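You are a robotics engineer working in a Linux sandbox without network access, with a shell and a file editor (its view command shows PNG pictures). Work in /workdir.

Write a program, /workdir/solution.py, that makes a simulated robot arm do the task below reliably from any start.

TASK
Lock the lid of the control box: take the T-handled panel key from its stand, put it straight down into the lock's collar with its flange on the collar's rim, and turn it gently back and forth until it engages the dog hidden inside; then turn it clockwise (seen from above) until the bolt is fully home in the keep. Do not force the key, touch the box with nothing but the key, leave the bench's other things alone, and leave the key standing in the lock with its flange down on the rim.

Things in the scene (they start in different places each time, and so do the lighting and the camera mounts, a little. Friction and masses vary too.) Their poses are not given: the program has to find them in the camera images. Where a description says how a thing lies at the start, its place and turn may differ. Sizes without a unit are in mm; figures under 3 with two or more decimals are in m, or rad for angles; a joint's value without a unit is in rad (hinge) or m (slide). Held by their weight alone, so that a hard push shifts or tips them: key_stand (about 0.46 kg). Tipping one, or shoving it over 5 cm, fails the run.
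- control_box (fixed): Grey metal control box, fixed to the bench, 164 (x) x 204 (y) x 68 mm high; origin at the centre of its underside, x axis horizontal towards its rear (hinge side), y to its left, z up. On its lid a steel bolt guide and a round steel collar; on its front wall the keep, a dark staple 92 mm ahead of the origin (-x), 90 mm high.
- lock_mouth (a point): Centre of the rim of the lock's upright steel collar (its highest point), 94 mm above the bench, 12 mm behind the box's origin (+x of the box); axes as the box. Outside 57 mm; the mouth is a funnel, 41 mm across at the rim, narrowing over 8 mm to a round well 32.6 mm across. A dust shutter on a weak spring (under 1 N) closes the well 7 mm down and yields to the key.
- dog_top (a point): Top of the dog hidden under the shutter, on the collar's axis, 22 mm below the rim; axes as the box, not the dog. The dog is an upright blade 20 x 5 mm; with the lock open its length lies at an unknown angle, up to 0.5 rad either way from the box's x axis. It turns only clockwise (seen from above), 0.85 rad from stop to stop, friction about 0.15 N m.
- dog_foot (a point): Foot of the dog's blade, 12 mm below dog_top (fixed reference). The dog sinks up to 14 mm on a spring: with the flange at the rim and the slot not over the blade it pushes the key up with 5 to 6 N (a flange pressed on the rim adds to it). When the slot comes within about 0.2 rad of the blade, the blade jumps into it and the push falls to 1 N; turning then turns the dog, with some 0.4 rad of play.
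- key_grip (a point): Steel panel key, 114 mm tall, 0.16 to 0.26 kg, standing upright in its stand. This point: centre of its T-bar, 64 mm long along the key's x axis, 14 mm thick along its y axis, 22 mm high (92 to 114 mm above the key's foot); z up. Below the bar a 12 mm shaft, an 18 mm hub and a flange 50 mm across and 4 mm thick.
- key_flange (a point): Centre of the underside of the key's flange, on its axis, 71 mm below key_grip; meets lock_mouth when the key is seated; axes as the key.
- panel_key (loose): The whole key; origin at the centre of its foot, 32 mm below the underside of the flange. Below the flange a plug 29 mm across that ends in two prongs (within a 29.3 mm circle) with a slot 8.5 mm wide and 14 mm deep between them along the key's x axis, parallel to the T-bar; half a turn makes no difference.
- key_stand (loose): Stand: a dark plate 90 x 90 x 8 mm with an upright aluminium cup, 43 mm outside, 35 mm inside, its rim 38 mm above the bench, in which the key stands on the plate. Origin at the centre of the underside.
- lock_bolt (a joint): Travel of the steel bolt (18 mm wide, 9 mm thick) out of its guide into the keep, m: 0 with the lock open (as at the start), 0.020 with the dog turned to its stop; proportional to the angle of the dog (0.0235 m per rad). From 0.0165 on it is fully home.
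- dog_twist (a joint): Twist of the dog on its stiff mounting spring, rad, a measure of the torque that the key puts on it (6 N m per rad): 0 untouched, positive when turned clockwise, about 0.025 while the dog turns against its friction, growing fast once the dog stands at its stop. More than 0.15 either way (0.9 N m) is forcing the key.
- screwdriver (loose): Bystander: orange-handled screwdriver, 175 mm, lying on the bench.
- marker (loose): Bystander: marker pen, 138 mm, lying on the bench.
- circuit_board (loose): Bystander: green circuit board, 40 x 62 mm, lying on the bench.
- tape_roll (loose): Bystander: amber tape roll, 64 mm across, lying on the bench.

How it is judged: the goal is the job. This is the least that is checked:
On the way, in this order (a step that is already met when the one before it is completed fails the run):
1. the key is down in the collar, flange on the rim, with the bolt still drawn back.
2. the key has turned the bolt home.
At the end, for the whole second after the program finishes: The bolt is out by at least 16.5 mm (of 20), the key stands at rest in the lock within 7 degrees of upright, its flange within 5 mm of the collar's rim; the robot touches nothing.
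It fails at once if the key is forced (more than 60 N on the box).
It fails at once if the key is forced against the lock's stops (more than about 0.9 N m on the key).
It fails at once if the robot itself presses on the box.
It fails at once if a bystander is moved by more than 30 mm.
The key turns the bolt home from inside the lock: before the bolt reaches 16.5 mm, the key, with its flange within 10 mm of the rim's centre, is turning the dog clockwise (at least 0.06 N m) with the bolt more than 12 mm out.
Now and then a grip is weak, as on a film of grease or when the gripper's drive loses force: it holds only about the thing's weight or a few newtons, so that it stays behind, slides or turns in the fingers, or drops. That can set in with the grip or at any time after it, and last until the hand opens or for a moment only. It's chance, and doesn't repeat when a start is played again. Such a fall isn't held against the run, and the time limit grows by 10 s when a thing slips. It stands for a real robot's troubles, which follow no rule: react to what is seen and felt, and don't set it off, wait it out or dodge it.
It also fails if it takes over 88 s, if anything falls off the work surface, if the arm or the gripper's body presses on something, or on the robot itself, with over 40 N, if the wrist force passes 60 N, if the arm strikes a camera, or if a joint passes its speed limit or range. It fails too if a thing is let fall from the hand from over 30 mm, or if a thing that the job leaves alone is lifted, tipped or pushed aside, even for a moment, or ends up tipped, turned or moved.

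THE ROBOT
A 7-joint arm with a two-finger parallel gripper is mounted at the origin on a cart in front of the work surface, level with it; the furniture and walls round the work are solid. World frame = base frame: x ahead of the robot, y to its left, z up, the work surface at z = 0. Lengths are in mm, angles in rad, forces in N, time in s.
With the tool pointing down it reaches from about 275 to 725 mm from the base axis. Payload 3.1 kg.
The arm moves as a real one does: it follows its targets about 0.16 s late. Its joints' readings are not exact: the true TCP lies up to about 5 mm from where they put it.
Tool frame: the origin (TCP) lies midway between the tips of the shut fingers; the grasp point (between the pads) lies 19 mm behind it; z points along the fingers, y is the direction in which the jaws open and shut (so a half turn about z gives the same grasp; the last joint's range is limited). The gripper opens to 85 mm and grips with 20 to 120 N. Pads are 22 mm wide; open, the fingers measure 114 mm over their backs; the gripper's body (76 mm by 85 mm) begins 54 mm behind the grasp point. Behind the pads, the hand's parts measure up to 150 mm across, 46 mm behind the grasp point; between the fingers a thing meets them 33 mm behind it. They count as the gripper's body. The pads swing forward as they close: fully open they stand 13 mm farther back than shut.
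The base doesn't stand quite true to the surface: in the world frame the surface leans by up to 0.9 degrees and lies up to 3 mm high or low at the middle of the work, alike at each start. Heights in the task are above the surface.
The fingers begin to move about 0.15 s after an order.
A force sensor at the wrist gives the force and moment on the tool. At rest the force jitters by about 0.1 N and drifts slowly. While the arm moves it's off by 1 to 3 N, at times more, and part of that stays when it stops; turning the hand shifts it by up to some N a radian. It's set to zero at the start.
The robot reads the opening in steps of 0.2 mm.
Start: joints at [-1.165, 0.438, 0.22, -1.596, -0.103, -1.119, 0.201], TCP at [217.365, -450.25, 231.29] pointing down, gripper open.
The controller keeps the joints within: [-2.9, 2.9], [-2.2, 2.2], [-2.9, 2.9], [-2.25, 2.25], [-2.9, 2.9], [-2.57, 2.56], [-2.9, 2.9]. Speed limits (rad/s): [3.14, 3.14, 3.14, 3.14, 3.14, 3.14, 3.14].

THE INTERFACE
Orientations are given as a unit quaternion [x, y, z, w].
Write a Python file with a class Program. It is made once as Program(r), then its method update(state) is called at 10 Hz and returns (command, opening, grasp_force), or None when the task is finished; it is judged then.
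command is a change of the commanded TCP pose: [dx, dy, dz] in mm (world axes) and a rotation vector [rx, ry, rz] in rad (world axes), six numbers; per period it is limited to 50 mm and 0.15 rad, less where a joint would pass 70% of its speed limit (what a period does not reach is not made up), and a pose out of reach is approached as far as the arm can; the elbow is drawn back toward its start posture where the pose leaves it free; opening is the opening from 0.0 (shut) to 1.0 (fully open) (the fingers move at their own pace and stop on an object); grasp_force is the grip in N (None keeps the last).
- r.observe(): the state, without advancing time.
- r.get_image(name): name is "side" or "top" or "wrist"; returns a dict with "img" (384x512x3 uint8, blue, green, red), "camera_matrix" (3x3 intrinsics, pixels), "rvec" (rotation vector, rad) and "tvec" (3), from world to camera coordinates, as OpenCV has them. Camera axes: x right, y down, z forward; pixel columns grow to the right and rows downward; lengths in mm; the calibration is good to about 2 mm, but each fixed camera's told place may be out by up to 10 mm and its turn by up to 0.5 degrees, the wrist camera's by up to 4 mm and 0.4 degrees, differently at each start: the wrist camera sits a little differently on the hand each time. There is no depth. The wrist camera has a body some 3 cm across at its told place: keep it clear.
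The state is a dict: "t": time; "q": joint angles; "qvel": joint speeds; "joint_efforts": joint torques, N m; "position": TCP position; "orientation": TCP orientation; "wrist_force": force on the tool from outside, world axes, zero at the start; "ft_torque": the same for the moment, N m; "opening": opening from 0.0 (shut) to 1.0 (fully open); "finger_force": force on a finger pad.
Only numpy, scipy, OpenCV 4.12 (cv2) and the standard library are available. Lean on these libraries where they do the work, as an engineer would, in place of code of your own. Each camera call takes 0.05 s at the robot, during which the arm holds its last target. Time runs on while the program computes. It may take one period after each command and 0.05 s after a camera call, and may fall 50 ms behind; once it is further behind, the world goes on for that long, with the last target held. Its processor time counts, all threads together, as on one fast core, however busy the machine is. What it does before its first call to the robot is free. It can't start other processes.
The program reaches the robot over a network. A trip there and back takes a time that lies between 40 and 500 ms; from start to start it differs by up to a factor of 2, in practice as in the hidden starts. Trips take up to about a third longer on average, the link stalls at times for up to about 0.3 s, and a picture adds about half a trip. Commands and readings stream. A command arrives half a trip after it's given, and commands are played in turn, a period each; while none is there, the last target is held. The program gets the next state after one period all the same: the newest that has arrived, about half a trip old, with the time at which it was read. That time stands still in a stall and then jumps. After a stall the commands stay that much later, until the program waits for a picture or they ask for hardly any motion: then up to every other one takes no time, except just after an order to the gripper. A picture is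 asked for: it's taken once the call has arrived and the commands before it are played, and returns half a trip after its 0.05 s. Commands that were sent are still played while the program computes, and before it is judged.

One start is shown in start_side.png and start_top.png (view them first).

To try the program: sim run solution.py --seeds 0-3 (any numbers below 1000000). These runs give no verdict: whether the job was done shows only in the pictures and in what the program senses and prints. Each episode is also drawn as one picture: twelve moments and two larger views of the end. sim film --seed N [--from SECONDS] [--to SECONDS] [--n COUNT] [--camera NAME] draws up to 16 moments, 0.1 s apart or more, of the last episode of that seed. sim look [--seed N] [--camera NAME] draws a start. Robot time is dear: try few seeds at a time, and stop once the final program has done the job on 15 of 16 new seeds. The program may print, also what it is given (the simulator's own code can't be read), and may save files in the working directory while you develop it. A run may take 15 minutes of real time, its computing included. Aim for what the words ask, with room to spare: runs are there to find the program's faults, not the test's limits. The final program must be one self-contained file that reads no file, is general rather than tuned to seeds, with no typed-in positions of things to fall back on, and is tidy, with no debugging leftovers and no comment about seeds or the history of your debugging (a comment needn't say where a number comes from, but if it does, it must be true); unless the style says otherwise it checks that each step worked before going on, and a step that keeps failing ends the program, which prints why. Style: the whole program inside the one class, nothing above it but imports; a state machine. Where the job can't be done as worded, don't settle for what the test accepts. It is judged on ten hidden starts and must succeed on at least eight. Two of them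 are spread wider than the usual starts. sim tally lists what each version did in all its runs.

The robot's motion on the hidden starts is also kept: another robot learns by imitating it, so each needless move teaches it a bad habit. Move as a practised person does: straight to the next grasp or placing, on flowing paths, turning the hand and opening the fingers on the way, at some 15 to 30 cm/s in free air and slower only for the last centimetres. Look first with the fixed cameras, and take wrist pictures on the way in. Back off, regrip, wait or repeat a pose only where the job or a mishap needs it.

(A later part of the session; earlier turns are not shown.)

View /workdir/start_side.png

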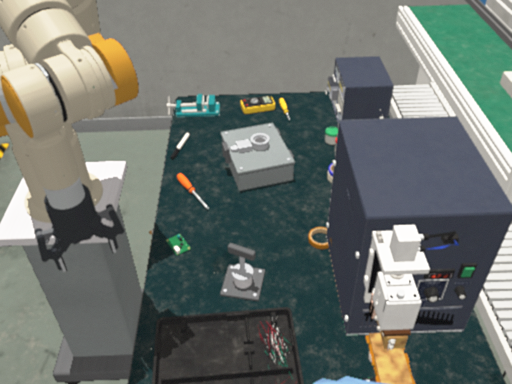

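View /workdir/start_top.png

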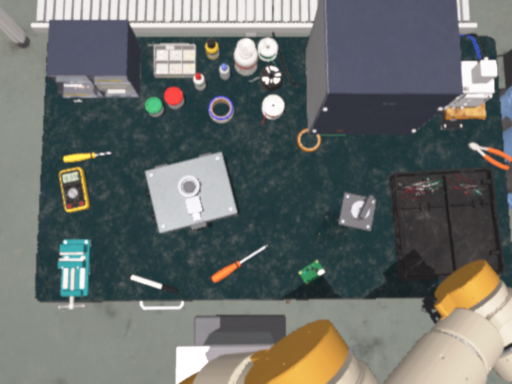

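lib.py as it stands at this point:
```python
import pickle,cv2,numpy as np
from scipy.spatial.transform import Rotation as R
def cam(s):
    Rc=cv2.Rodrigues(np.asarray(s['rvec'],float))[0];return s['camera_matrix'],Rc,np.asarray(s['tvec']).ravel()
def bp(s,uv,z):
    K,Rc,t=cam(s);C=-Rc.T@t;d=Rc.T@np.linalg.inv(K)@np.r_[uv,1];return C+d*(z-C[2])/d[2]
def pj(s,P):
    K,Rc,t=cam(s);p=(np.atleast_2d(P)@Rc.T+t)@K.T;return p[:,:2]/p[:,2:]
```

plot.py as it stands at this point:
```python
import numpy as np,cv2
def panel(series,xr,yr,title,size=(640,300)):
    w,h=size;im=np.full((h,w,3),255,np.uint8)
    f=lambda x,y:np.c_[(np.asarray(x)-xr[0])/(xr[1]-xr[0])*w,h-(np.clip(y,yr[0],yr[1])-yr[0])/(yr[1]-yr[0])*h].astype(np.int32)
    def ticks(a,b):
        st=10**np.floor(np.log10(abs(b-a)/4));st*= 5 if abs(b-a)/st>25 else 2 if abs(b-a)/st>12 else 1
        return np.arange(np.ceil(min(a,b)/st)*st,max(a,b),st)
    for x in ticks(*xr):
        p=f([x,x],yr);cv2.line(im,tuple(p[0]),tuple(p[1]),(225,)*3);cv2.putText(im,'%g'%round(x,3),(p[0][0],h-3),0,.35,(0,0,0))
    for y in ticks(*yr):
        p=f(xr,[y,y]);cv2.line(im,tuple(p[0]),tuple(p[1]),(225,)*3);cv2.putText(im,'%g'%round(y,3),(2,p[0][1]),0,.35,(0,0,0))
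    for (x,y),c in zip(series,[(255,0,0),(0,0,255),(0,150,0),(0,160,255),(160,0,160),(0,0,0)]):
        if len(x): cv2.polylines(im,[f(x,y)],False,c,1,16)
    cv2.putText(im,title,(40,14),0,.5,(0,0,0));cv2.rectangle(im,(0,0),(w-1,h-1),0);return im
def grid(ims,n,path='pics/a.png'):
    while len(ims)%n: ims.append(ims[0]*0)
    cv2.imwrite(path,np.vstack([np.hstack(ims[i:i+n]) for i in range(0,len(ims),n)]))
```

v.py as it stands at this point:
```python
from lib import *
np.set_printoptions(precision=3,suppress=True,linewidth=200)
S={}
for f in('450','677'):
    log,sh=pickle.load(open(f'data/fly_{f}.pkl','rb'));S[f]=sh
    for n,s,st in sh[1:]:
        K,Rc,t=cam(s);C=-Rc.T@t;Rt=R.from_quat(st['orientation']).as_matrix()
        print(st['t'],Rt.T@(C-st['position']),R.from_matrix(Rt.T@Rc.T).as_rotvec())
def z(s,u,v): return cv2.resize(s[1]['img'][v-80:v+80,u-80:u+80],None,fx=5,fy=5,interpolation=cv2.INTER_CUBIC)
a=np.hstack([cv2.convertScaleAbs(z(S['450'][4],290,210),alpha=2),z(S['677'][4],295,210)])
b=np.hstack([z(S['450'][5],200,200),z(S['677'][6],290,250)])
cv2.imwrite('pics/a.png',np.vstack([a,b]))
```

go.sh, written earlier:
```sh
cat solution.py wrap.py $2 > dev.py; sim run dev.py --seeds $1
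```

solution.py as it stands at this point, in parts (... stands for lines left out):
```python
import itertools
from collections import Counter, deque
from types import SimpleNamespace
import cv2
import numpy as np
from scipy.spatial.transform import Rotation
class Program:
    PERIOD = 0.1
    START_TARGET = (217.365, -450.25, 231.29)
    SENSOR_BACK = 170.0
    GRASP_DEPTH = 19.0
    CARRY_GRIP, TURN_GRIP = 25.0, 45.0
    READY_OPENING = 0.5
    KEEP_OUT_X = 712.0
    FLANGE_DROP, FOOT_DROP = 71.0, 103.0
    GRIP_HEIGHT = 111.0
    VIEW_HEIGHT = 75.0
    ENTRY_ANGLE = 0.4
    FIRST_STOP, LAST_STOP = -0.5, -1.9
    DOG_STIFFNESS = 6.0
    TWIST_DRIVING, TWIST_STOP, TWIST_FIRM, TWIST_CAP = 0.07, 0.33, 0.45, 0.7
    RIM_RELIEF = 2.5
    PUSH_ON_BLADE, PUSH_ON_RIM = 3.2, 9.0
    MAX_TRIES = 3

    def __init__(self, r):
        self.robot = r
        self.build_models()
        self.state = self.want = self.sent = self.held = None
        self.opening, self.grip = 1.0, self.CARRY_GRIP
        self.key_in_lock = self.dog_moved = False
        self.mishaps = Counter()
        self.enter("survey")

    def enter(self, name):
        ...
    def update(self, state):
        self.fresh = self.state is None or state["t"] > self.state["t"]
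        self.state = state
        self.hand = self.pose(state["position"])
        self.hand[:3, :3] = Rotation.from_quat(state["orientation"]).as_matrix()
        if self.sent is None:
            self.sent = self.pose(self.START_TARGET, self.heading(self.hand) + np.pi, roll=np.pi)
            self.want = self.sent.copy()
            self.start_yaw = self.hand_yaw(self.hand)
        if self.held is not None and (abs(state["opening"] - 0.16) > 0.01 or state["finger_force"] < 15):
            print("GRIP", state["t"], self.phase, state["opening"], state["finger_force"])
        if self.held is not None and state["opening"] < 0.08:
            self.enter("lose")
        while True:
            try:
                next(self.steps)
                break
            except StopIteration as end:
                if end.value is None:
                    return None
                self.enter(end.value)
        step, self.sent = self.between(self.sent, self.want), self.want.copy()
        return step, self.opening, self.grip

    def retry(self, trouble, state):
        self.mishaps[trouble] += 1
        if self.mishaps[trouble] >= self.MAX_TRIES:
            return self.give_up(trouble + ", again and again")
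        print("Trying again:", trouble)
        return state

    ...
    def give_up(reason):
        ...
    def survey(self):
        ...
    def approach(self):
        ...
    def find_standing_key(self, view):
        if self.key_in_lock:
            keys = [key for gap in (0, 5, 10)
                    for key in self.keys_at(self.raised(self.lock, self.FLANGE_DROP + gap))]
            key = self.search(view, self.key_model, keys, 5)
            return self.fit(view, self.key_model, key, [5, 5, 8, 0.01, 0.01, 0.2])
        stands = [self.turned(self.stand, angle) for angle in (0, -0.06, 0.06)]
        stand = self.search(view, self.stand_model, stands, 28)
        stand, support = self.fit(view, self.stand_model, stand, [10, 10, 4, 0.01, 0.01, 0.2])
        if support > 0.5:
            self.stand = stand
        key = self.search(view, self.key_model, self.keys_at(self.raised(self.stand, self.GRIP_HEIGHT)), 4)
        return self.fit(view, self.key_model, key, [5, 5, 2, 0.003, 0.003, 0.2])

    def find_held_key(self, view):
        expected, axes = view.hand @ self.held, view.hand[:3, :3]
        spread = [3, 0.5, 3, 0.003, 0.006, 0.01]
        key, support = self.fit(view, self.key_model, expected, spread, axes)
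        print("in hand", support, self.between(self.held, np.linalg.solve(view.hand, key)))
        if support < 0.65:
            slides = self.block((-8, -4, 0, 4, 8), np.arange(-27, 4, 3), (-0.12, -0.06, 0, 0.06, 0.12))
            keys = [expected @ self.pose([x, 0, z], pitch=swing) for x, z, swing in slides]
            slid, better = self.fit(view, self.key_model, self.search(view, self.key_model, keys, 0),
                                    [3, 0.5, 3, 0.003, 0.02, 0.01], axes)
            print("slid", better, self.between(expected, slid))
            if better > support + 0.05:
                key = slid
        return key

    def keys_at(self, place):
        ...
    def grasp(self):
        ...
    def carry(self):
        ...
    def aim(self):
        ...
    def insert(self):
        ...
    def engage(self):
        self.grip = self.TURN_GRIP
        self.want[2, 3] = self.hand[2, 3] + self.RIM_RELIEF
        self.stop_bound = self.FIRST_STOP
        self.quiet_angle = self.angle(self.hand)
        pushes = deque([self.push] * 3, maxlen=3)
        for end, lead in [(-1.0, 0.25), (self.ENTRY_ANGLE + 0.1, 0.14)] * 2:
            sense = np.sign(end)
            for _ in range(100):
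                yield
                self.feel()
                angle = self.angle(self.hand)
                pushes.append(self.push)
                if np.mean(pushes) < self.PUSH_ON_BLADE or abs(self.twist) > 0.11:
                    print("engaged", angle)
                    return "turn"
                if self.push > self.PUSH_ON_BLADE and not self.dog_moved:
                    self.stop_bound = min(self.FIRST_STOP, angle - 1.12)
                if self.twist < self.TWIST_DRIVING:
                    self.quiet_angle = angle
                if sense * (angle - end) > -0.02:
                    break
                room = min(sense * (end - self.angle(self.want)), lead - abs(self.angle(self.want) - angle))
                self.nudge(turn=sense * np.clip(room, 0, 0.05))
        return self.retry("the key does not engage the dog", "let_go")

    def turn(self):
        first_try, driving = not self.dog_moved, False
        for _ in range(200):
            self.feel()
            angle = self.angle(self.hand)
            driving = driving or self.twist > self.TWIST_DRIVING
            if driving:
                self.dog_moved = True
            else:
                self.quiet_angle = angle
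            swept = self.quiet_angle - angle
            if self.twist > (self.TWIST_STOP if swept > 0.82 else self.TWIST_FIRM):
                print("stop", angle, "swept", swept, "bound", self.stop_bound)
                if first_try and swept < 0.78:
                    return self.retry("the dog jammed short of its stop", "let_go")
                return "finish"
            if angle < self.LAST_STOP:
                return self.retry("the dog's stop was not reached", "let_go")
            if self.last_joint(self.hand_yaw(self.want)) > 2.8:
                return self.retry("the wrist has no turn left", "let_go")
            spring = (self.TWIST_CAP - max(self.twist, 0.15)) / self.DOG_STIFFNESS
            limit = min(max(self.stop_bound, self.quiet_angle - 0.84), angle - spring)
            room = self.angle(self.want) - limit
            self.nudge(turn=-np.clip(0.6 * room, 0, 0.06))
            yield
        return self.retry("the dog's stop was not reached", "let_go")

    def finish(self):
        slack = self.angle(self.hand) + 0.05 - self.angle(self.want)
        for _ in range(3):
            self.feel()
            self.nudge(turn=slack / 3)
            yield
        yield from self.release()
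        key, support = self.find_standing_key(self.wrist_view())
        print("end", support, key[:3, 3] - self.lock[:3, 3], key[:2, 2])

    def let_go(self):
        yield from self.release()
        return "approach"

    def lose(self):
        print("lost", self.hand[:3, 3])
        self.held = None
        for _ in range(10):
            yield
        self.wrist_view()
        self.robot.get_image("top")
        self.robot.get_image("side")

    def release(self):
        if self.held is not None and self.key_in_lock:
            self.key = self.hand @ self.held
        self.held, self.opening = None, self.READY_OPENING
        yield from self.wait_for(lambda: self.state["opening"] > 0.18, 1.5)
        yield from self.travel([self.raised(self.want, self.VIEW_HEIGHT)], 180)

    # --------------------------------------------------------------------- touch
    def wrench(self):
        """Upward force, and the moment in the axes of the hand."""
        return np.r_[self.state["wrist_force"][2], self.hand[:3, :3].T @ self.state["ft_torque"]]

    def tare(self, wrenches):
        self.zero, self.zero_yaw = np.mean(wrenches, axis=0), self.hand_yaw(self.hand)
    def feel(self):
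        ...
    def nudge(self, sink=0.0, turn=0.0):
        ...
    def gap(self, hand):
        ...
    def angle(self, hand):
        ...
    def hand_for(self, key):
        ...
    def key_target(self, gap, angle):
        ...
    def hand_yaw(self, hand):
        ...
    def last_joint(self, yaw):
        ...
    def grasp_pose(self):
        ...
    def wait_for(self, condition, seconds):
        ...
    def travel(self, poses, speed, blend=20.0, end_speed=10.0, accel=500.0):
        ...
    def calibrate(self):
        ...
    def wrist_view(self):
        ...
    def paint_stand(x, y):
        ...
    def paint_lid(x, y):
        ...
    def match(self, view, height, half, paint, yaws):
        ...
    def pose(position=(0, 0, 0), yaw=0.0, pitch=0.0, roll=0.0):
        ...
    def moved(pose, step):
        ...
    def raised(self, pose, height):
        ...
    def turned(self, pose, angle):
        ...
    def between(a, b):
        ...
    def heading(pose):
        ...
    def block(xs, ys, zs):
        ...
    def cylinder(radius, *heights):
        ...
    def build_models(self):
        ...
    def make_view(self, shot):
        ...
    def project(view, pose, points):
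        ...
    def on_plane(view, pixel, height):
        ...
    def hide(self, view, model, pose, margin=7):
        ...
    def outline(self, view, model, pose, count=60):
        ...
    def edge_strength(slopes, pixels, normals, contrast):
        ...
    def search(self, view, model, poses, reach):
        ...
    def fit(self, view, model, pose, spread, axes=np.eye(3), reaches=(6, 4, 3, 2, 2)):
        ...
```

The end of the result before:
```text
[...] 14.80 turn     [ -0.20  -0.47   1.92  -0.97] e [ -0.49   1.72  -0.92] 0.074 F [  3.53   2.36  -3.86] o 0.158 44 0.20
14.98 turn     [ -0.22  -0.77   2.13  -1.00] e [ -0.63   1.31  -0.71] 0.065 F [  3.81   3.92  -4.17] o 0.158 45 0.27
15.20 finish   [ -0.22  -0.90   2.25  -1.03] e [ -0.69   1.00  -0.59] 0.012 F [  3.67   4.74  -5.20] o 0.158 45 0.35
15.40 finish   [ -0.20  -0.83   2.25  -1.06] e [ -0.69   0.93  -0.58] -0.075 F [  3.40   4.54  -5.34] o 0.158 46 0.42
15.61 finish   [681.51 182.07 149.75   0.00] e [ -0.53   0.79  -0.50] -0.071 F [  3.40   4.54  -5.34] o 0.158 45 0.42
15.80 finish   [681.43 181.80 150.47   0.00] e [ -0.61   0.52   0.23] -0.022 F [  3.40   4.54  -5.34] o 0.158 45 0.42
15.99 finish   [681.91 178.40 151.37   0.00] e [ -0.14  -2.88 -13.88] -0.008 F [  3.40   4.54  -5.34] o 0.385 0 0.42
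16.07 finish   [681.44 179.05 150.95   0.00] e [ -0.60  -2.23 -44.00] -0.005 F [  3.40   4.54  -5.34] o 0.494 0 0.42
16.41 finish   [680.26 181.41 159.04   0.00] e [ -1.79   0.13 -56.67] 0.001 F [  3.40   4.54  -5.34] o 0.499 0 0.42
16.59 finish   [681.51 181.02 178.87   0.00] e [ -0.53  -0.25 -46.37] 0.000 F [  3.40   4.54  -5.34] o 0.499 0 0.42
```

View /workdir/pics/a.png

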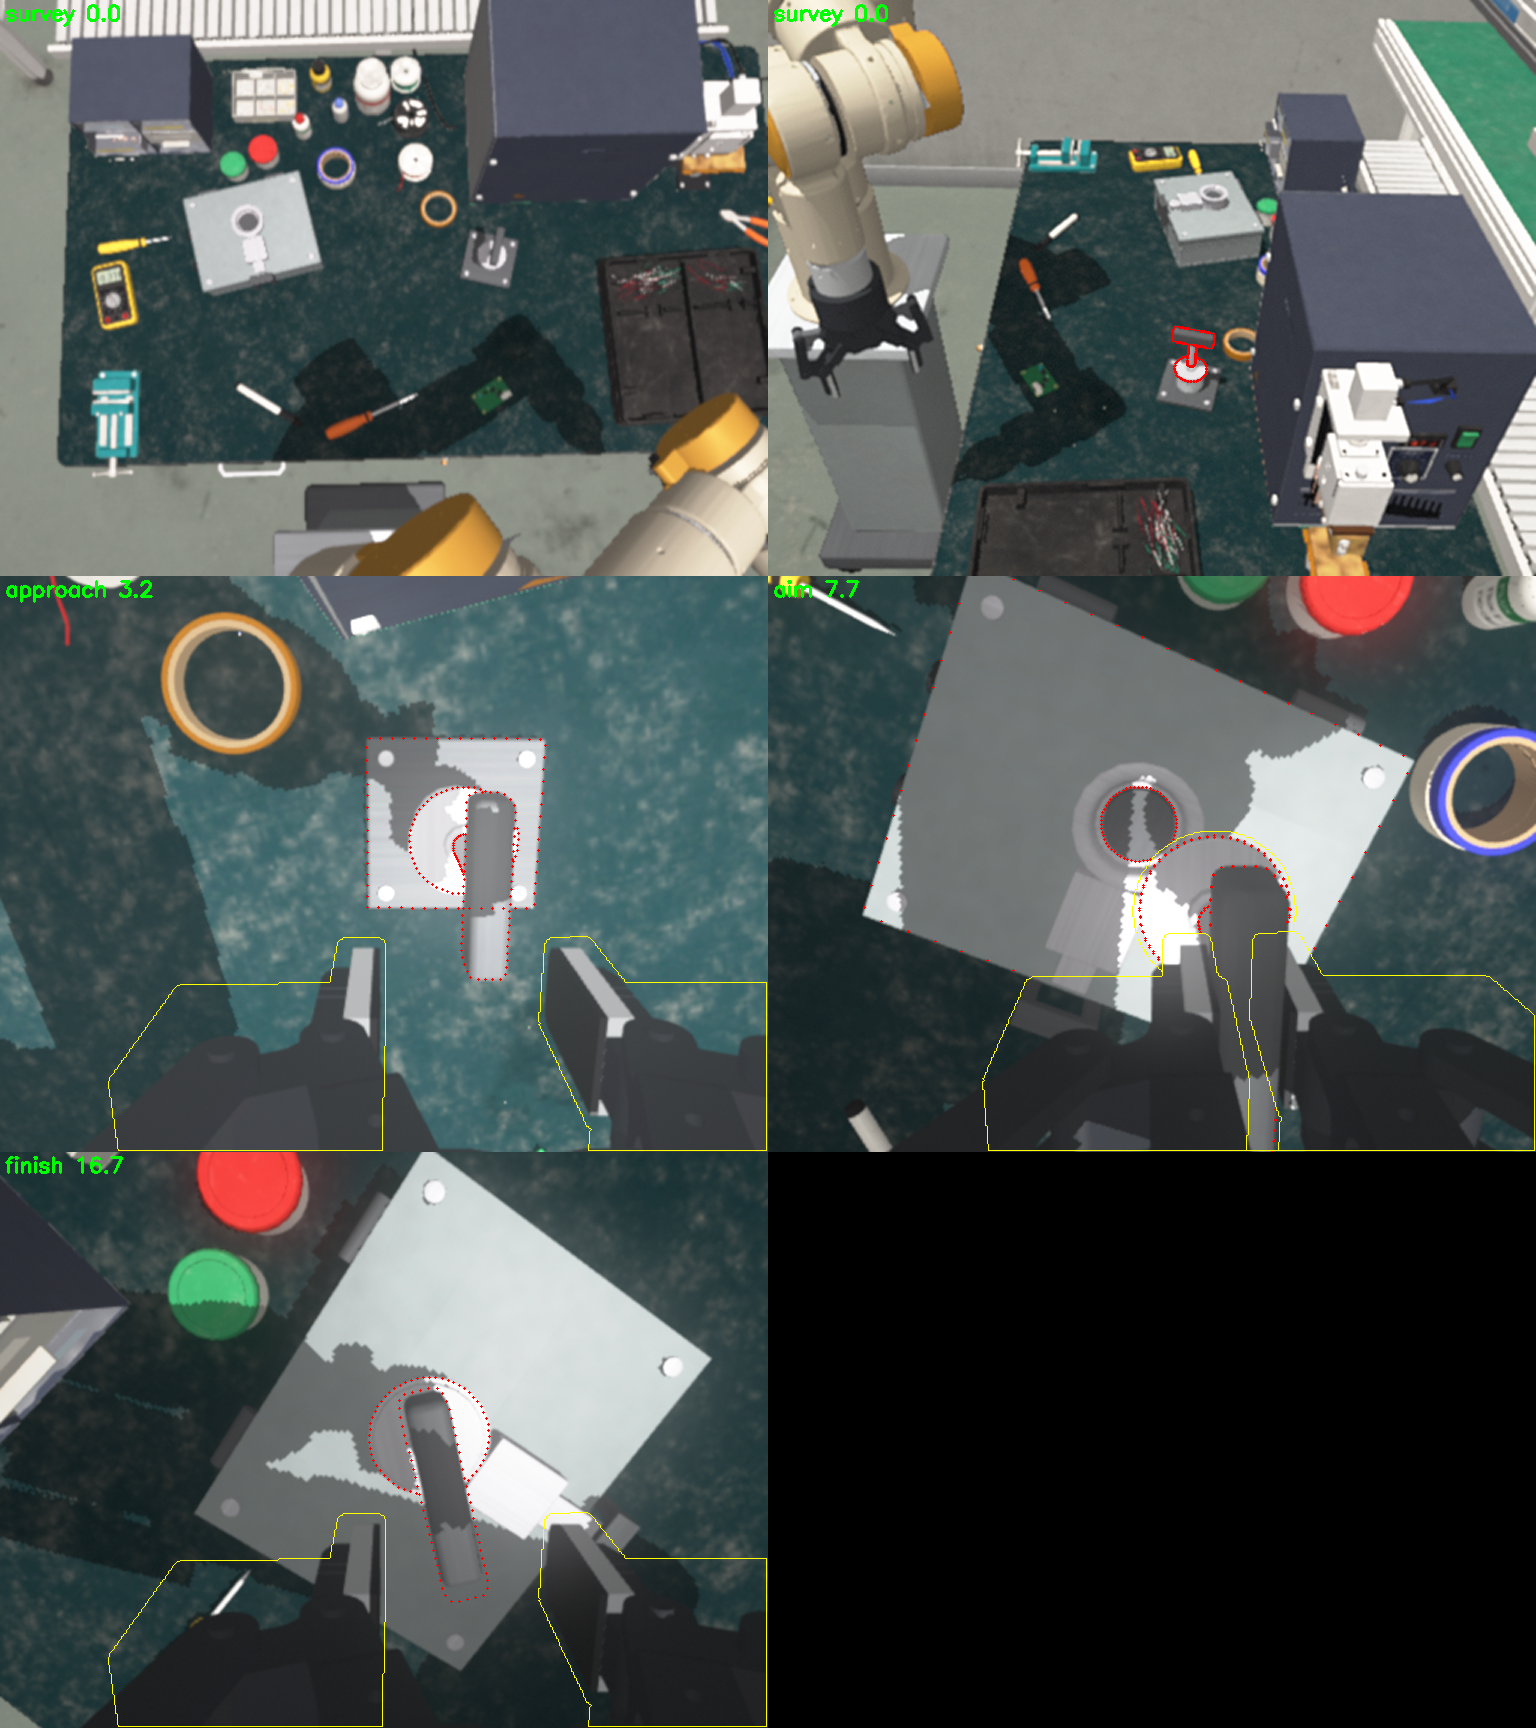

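```bash
cd /workdir; cat > ed.py <<'E'
s=open('solution.py').read()
def sub(a,b,new):
    global s
    i=s.index(a);j=s.index(b,i);s=s[:i]+new+s[j:]
def rep(a,b):
    global s
    assert s.count(a)==1,(s.count(a),a)
    s=s.replace(a,b)
def save(): open('solution.py','w').write(s)
E
python3 - <<'E'
from ed import *
sub('''            key = self.search(view, self.key_model, keys, 5)''','''        stands = [''','''            bar = self.key_model[:1]
            return self.fit(view, bar, self.search(view, bar, keys, 6), [5, 5, 8, 0.003, 0.003, 0.2])
''')
rep('if support < 0.65:','if support < 0.6:')
rep('if better > support + 0.05:','if better > support + 0.05 and np.linalg.norm((slid - key) @ [0, 0, -self.FOOT_DROP, 1]) > 3:')
rep('angle - 1.12','angle - 1.2')
rep('self.quiet_angle - 0.84','self.quiet_angle - 0.89')
rep('if self.twist > (self.TWIST_STOP if swept > 0.82 else self.TWIST_FIRM):','''on_dog = self.twist - self.RIM_DRAG * max(self.push, 0)
            if on_dog > (self.TWIST_STOP if swept > 0.92 else self.TWIST_FIRM):''')
rep('max(self.twist, 0.15)','max(on_dog, 0.15)')
rep('    RIM_RELIEF','    RIM_DRAG = 0.004\n    RIM_RELIEF')
sub('''        if self.held is not None and (abs(''','''        while True:''','''        if self.held is not None:
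            self.watch_grip()
''')
rep('''    def retry(''','''    def watch_grip(self):
        if abs(self.state["opening"] - 0.16) > 0.01 or self.state["finger_force"] < 15: print("GRIP", self.state["t"], self.phase, self.state["opening"], self.state["finger_force"])
        if self.state["opening"] < 0.08:
            self.held = None
            self.enter("lose")
            return
        self.key = self.hand @ self.held
        slack = self.state["finger_force"] < 8 or self.state["opening"] > 0.2
        self.slack_count = self.slack_count + self.fresh if slack else 0
        if self.slack_count >= 2 and self.key_in_lock and self.phase != "finish":
            self.held = None
            self.enter("regrip")

    def retry(''')
rep('self.mishaps = Counter()','self.mishaps, self.slack_count = Counter(), 0')
sub('    def lose(self):','    # --------------------------------------------------------------------- touch','''    def regrip(self):
        yield
        return self.retry("the grip went slack", "let_go")

    def lose(self):
        self.opening = self.READY_OPENING
        yield
        self.key_in_lock = np.linalg.norm((self.key - self.lock)[:2, 3]) < 12
        print("lost", self.key[:3, 3])
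        if self.key_in_lock or np.linalg.norm((self.key - self.stand)[:2, 3]) < 25:
            return self.retry("the key slipped out of the fingers", "approach")
        yield from self.travel([self.raised(self.want, 60)], 180)
        for _ in range(5):
            yield
        self.wrist_view()
        self.robot.get_image("top")
        self.robot.get_image("side")

    def release(self):
        self.held, self.opening = None, self.READY_OPENING
        yield from self.wait_for(lambda: self.state["opening"] > 0.22, 1.5)
        yield from self.travel([self.raised(self.want, self.VIEW_HEIGHT)], 180)

''')
rep('print("end", support, key[:3, 3] - self.lock[:3, 3], key[:2, 2])','print("end", support, key[:3, 3] - self.lock[:3, 3] - [0, 0, 71])')
save()
E
cat > slip.py <<'E'

_Log=Program
class Program(_Log):
    """dev only: loosen the fingers at a chosen moment (per start id) until the program opens the hand"""
    PLAN=eval(open('/workdir/plan.txt').read())
    def update(s,st):
        c=super().update(st)
        if c is None or s._id not in s.PLAN: return c
        ph,n,dur=s.PLAN[s._id]
        s._k=getattr(s,'_k',0)+(s.phase==ph or getattr(s,'_k',0)>0)
        if s._k>n and not getattr(s,'_done',0):
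            if s._k==n+1: print('[loosen at %.1f]'%st['t'])
            if c[1]>0.3 or s._k>n+dur: s._done=1
            else: c=(c[0],0.19,c[2])
        return c
E
echo "{33444:('carry',0,7),35870:('turn',8,99),27921:('insert',12,99),42667:('carry',10,4),34829:('engage',8,99),37254:('carry',16,4),70482:('carry',6,4),63782:('aim',1,4)}" > plan.txt
sh go.sh 0-7 slip.py | grep -v -e survey -e drawn -e '^    GRIP'
```

```text
seed 0: ran (9.26 s, 0.07 s of it while the program computed)
  peaks (forces smoothed over 0.04 s; joint_speed as a share of its limit): {'wrist_N': 2.59, 'joint_speed': 0.2}
  printed:
    id 33444
    0.0 approach | key 0.688 [ 444.242 -161.966  109.973] -0.5549759946053305 [-0.001 -0.003]
    2.9 grasp | held [  0.795  -0.351 -19.362] 0.1599765807962529
    4.7 carry | [loosen at 4.7]
    5.8 lose | lost [ 468.201 -144.166  214.819]
seed 1: ran (23.43 s, 0.06 s of it while the program computed)
  peaks (forces smoothed over 0.04 s; joint_speed as a share of its limit): {'wrist_N': 19.17, 'joint_speed': 0.19}
  printed:
    id 35870
    0.0 approach | key 0.725 [ 481.268 -325.827  106.869] 0.2975323747696802 [ 0.001 -0.002]
    2.8 grasp | held [  0.409   0.165 -19.042] 0.1599765807962529
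    4.6 carry | 7.2 aim | in hand 0.6567164179104478 [ 0.453 -0.026  0.251  0.002 -0.006 -0.001]
    lock 1.0 [538.662  90.618  95.587] 0.5278796991879016
    7.9 insert | seat gap 0.02028432427036364
    9.8 engage | engaged 0.04696268240778423
    10.9 turn | [loosen at 11.7]
    12.1 regrip | Trying again: the grip went slack
    12.2 let_go | 13.4 approach | key 0.9833333333333333 [539.351  90.415 167.659] -0.08670140622750028 [-0.    -0.001]
    13.9 grasp | held [ -0.018  -0.069 -18.904] 0.1599765807962529
    15.7 insert | seat gap 1.0299810284725481
    16.1 engage | engaged -0.6194781289083182
    16.5 turn | stop -1.3497751649166094 swept 0.7393922453578674 bound -0.5
    20.3 finish | end 0.9166666666666666 [0.504 0.15  1.063]
seed 2: ran (22.96 s, 0.07 s of it while the program computed)
  peaks (forces smoothed over 0.04 s; joint_speed as a share of its limit): {'wrist_N': 19.5, 'joint_speed': 0.18}
  printed:
    id 27921
    0.0 approach | key 0.7222222222222222 [ 499.146 -147.213  107.909] 0.3273712215836219 [ 0.    -0.002]
    3.2 grasp | held [  0.462   0.04  -18.976] 0.1599765807962529
    5.0 carry | 7.1 aim | in hand 0.8235294117647058 [ 0.399  0.296  0.446  0.001 -0.006  0.003]
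    lock 0.9905660377358491 [531.002 169.376  96.684] -0.07477554573020465
    8.1 insert | [loosen at 9.2]
    9.7 regrip | Trying again: the grip went slack
    9.8 let_go | 11.2 approach | key 0.9833333333333333 [532.337 168.373 176.336] 0.3273983134626171 [-0. -0.]
    11.3 grasp | held [ -0.175  -0.042 -18.712] 0.1599765807962529
    13.0 insert | seat gap 0.39121705138872187
    14.1 engage | engaged -0.340040172406165
    16.0 turn | stop -1.6880428201153874 swept 1.0187990981139874 bound -1.4400174197032685
    19.8 finish | end 0.9833333333333333 [-0.196 -0.723  0.724]
seed 3: ran (11.97 s, 0.19 s of it while the program computed)
  peaks (forces smoothed over 0.04 s; joint_speed as a share of its limit): {'wrist_N': 3.57, 'joint_speed': 0.22}
  printed:
    id 42667
    0.0 approach | key 0.7522123893805309 [ 654.671 -291.656  106.318] 0.6185316378352133 [ 0.002 -0.002]
    3.7 grasp | held [  0.097   0.242 -18.977] 0.1599765807962529
    5.7 carry | [loosen at 6.7]
    7.6 aim | in hand 0.03636363636363636 [ 4.294 -0.009  0.778  0.     0.     0.   ]
    slid 0.1267605633802817 [ 3.993  1.909  2.657  0.049 -0.108 -0.001]
    lock 1.0 [623.296 -53.581  93.27 ] 0.015517003723205027
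    8.2 lose | lost [ 628.263 -120.617  225.145]
seed 4: ran (24.22 s)
  peaks (forces smoothed over 0.04 s; joint_speed as a share of its limit): {'wrist_N': 17.36, 'joint_speed': 0.38}
  printed:
    id 34829
    0.0 approach | key 0.8596491228070176 [ 687.028 -215.188  107.139] -0.3576749558428347 [ 0.    -0.003]
    3.4 grasp | held [ -0.457   0.192 -18.76 ] 0.1599765807962529
    5.3 carry | 7.6 aim | in hand 0.8888888888888888 [ 1.141 -0.028 -0.651  0.     0.     0.001]
    lock 0.9358974358974359 [626.446  96.686  96.832] -0.25219071988425
    8.7 insert | seat gap -0.8319529496896081
    10.7 engage | [loosen at 11.6]
    12.1 regrip | Trying again: the grip went slack
    12.1 let_go | 13.4 approach | key 1.0 [628.423  94.187 167.859] -0.4353219648985227 [-0. -0.]
    14.2 grasp | held [  0.744   0.298 -21.176] 0.1599765807962529
    16.2 insert | seat gap 0.03796855186736536
    17.2 engage | engaged -0.22778442149723643
    17.7 turn | stop -1.5999199399510826 swept 1.044286437199291 bound -1.3840975161266666
    21.1 finish | end 1.0 [ 2.153 -1.243 -0.583]
seed 5: ran (11.33 s, 0.07 s of it while the program computed)
  peaks (forces smoothed over 0.04 s; joint_speed as a share of its limit): {'wrist_N': 3.33, 'joint_speed': 0.23}
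  printed:
    id 37254
    0.0 approach | key 0.8 [ 409.987 -104.536  108.156] 0.05226314356413093 [-0.    -0.002]
    3.1 grasp | held [  0.233  -0.122 -18.986] 0.1599765807962529
    5.0 carry | [loosen at 6.6]
    6.8 aim | in hand 0.6933333333333334 [ 1.169  0.029  5.631  0.001 -0.004  0.011]
    lock 1.0 [599.918  69.188  95.421] -0.38131628481156865
    7.6 insert | GRIP 7.75 insert 0.0 0.0
    7.8 lose | lost [591.156  51.913 216.321]
seed 6: ran (9.76 s, 0.06 s of it while the program computed)
  peaks (forces smoothed over 0.04 s; joint_speed as a share of its limit): {'wrist_N': 3.32, 'joint_speed': 0.16}
  printed:
    id 70482
    0.0 approach | key 0.8934426229508197 [ 614.633 -301.171  105.632] 0.29379716491318697 [ 0.001 -0.002]
    3.1 grasp | held [  0.228   0.299 -18.997] 0.1599765807962529
    5.0 carry | [loosen at 5.7]
    6.5 lose | lost [ 612.208 -188.103  224.631]
seed 7: stopped at 8.66 s: the force at the wrist passed 60 N (8.66 s, 0.07 s of it while the program computed)
  peaks (forces smoothed over 0.04 s; joint_speed as a share of its limit): {'wrist_N': 60.45, 'joint_speed': 0.15}
  printed:
    id 63782
    0.0 approach | key 0.7479674796747967 [ 572.184 -274.011  106.428] 0.25976020289302476 [ 0.    -0.001]
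    3.1 grasp | held [  0.353   0.087 -19.005] 0.1599765807962529
    5.0 carry | 7.5 aim | in hand 0.6575342465753424 [ 0.691  0.257  1.303  0.    -0.005  0.001]
    lock 1.0 [633.427 159.085  96.445] -0.1738786551806352
    [loosen at 7.8]
    8.3 insert | GRIP 8.4417 insert 0.19148711943793909 20.762701705098152
8 run
```

```bash
cd /workdir; cat > v.py <<'E'
from lib import *
from plot import grid
ims=[]
for i in (42667,37254,70482):
    log,shots,fits=pickle.load(open(f'data/run_{i}.pkl','rb'));pickle.dump((log,shots,fits),open(f'data/drop_{i}.pkl','wb'))
    ims+=[s[1]['img'] for s in shots[-3:]]
grid(ims,3)
E
python3 v.py; sim film --seed 7 --from 7.6 --to 8.7 --n 12 --camera wrist
```

View /workdir/pics/a.png

```text
picture: /workdir/pics/part_0_7.png
```

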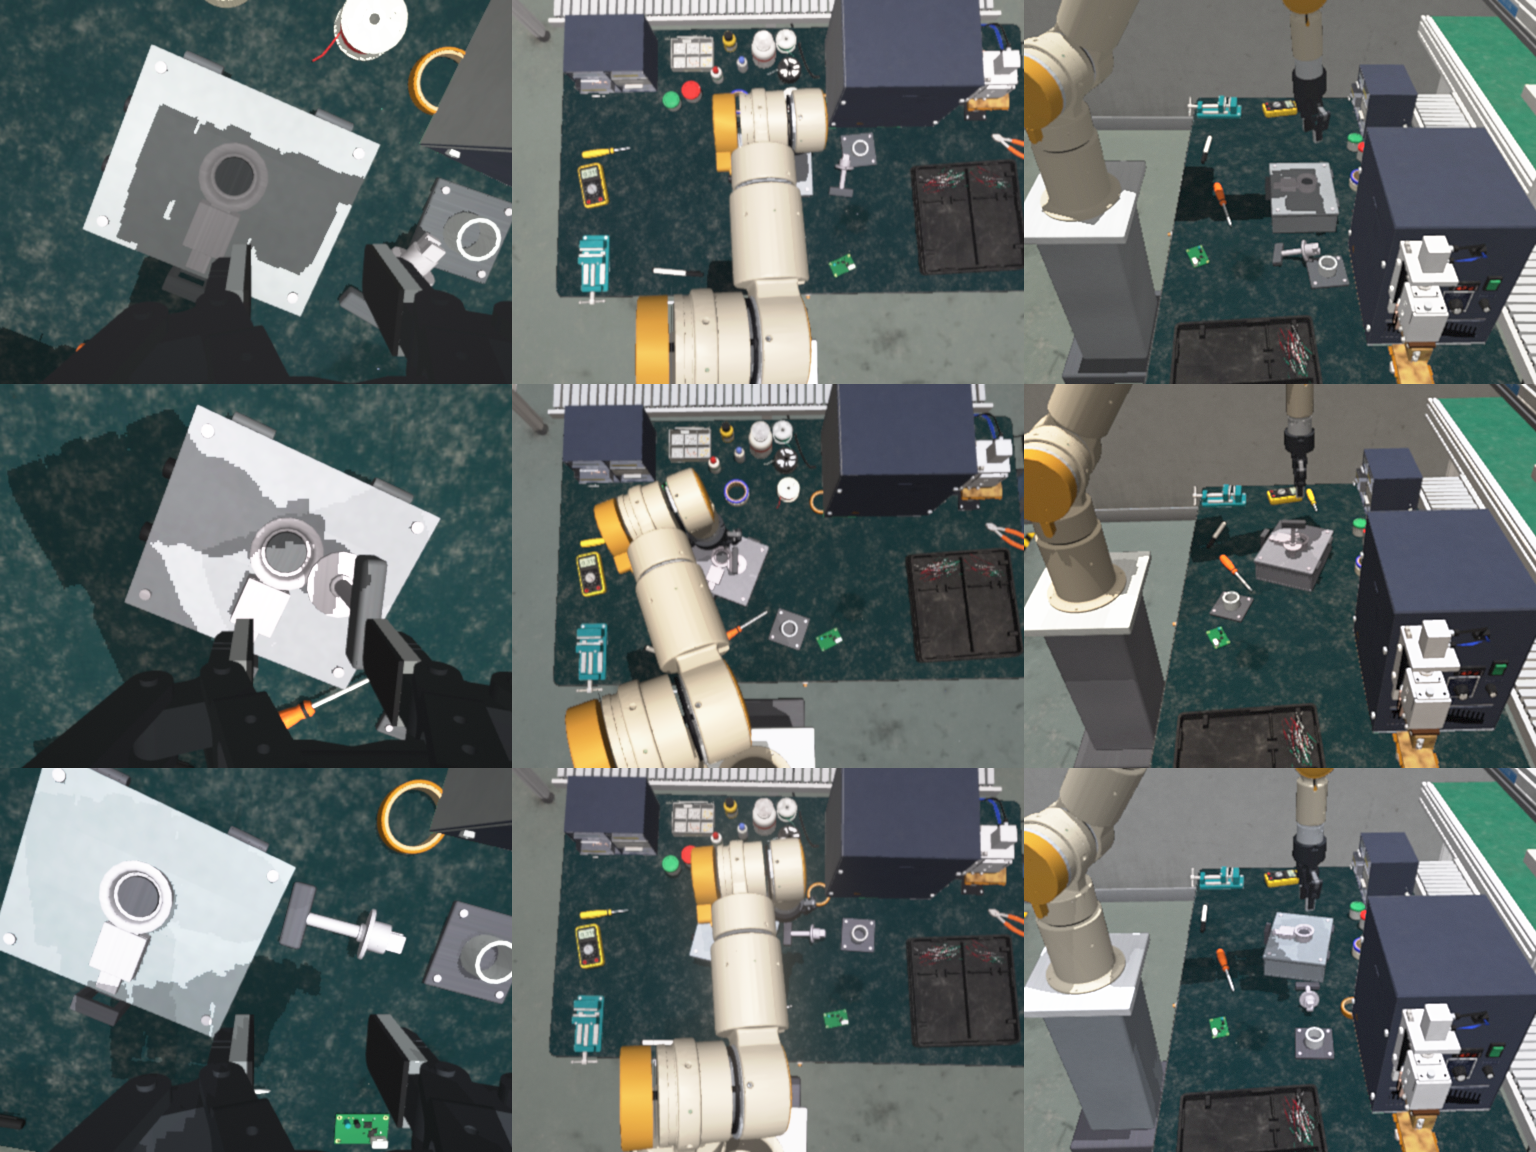

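```bash
cd /workdir; mkdir -p looks; for s in $(seq 100 199); do p=$(sim look --seed $s --camera top | awk '{print $2}'); mv $p looks/$s.png; done; cat > m.py <<'E'
from lib import *
from solution import Program
np.set_printoptions(precision=2,suppress=True,linewidth=200)
P=Program(None);d=pickle.load(open('data/s3.pkl','rb'))['top'];rows=[]
for s in range(100,200):
    d['img']=cv2.imread(f'looks/{s}.png');r=[s]
    for f in(lambda g:g,lambda g:np.log(g+25)):
        v=P.make_view(d);v.grey=f(v.grey)
        ps=lambda x,y:f(P.paint_stand(x,y));pl=lambda x,y:f(P.paint_lid(x,y))
        a,sa=P.match(v,8,58,ps,np.arange(20)*np.pi/40);b,sb=P.match(v,68,130,pl,np.arange(36)*np.pi/18)
        u=P.project(v,a,np.zeros((1,3)))[0][0].astype(int);cv2.circle(v.grey,tuple(u),26,float(f(40)),-1)
        c,sc=P.match(v,8,58,ps,np.arange(20)*np.pi/40)
        r+=[sa,sc,sb,*a[:2,3],*b[:2,3],P.heading(b)]
    rows.append(r)
rows=np.array(rows);print(rows[np.argsort(rows[:,1])[:10]]);print(rows.min(0));print(rows.max(0))
from plot import grid
grid([cv2.imread(f'looks/{int(s)}.png') for s in list(rows[np.argsort(rows[:,1])[:4],0])+[rows[rows[:,4].argmax(),0],rows[rows[:,3].argmin(),0]]],3)
print(np.sort(rows[:,4])[-10:],np.sort(rows[:,8]));print(rows[np.argsort(-rows[:,4])[:5]],rows[np.argsort(rows[:,8])[:5]])
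E
python3 m.py
```

View /workdir/pics/a.png

```text
[[ 141.      0.81    0.68    0.9   607.5  -270.    470.    255.      0.35    0.86    0.67    0.89  607.5  -270.    470.    255.      0.35]
 [ 146.      0.83    0.66    0.94  462.5  -192.5   500.     55.      0.17    0.88    0.65    0.93  462.5  -192.5   500.     55.      0.17]
 [ 193.      0.83    0.67    0.94  460.   -230.    575.    105.     -0.35    0.89    0.66    0.92  460.   -230.    572.5   102.5    -0.35]
 [ 102.      0.84    0.66    0.96  610.   -310.    507.5    10.     -0.17    0.89    0.66    0.95  610.   -310.    507.5    10.     -0.17]
 [ 129.      0.84    0.67    0.92  522.5  -340.    562.5   165.      0.52    0.89    0.66    0.91  522.5  -340.    562.5   165.      0.52]
 [ 138.      0.85    0.68    0.96  555.   -340.    535.     85.      0.17    0.9     0.68    0.95  555.   -340.    535.     85.      0.17]
 [ 176.      0.85    0.67    0.97  372.5  -310.    542.5   100.      0.52    0.89    0.66    0.95  372.5  -310.    542.5   100.      0.52]
 [ 179.      0.85    0.66    0.95  430.   -287.5   542.5   222.5    -0.      0.9     0.66    0.93  430.   -287.5   542.5   222.5    -0.  ]
 [ 100.      0.85    0.67    0.94  627.5  -205.    587.5   102.5    -0.7     0.89    0.67    0.93  627.5  -205.    587.5   102.5    -0.7 ]
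 [ 123.      0.85    0.63    0.93  577.5  -182.5   500.     37.5    -0.      0.91    0.63    0.91  577.5  -180.    500.     37.5    -0.  ]]
[ 100.      0.81    0.61    0.86  372.5  -372.5   427.5   -62.5    -2.97    0.86    0.61    0.87  372.5  -372.5   427.5   -62.5    -2.97]
[199.     0.93   0.71   0.97 665.   -85.   670.   255.     0.52   0.96   0.7    0.96 662.5  -85.   667.5  255.     3.14]
[610.  610.  617.5 617.5 625.  627.5 645.  650.  655.  665. ] [-2.97 -0.7  -0.7  -0.52 -0.52 -0.52 -0.52 -0.52 -0.35 -0.35 -0.35 -0.35 -0.35 -0.35 -0.35 -0.35 -0.17 -0.17 -0.17 -0.17 -0.17 -0.17 -0.17 -0.17 -0.17 -0.17 -0.17 -0.17 -0.17 -0.17 -0.17 -0.17 -0.17
 -0.17 -0.17 -0.17 -0.17 -0.17 -0.   -0.   -0.   -0.   -0.   -0.   -0.   -0.   -0.   -0.   -0.   -0.   -0.   -0.   -0.   -0.   -0.    0.17  0.17  0.17  0.17  0.17  0.17  0.17  0.17  0.17  0.17  0.17
  0.17  0.17  0.17  0.17  0.17  0.17  0.17  0.17  0.17  0.17  0.17  0.17  0.17  0.17  0.35  0.35  0.35  0.35  0.35  0.35  0.35  0.35  0.35  0.35  0.35  0.35  0.35  0.52  0.52  0.52  0.52  0.52  0.52
  0.52]
[[ 132.      0.87    0.67    0.9   665.   -202.5   575.    112.5    -0.17    0.89    0.67    0.91  662.5  -202.5   575.    110.     -0.17]
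 [ 180.      0.88    0.67    0.97  655.   -190.    507.5     7.5    -0.52    0.91    0.67    0.95  655.   -190.    507.5     7.5    -0.52]
 [ 126.      0.89    0.64    0.91  650.   -190.    502.5   192.5     0.35    0.92    0.65    0.89  647.5  -190.    502.5   192.5     0.35]
 [ 119.      0.87    0.67    0.95  645.   -120.    525.     87.5    -0.17    0.92    0.66    0.94  645.   -120.    525.     87.5    -0.17]
 [ 100.      0.85    0.67    0.94  627.5  -205.    587.5   102.5    -0.7     0.89    0.67    0.93  627.5  -205.    587.5   102.5    -0.7 ]] [[ 111.      0.9     0.68    0.86  477.5  -230.    590.    -40.     -2.97    0.94    0.68    0.87  477.5  -230.    590.    -40.     -2.97]
 [ 100.      0.85    0.67    0.94  627.5  -205.    587.5   102.5    -0.7     0.89    0.67    0.93  627.5  -205.    587.5   102.5    -0.7 ]
 [ 175.      0.91    0.67    0.94  417.5  -282.5   470.    -22.5    -0.7     0.94    0.67    0.92  417.5  -282.5   470.    -22.5    -0.7 ]
 [ 130.      0.87    0.61    0.95  555.   -275.    565.    -27.5    -0.52    0.92    0.61    0.93  555.   -275.    565.    -27.5    -0.52]
 [ 199.      0.86    0.63    0.91  617.5  -207.5   555.    190.     -0.52    0.92    0.62    0.9   617.5  -207.5   555.    190.     -0.52]]
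```

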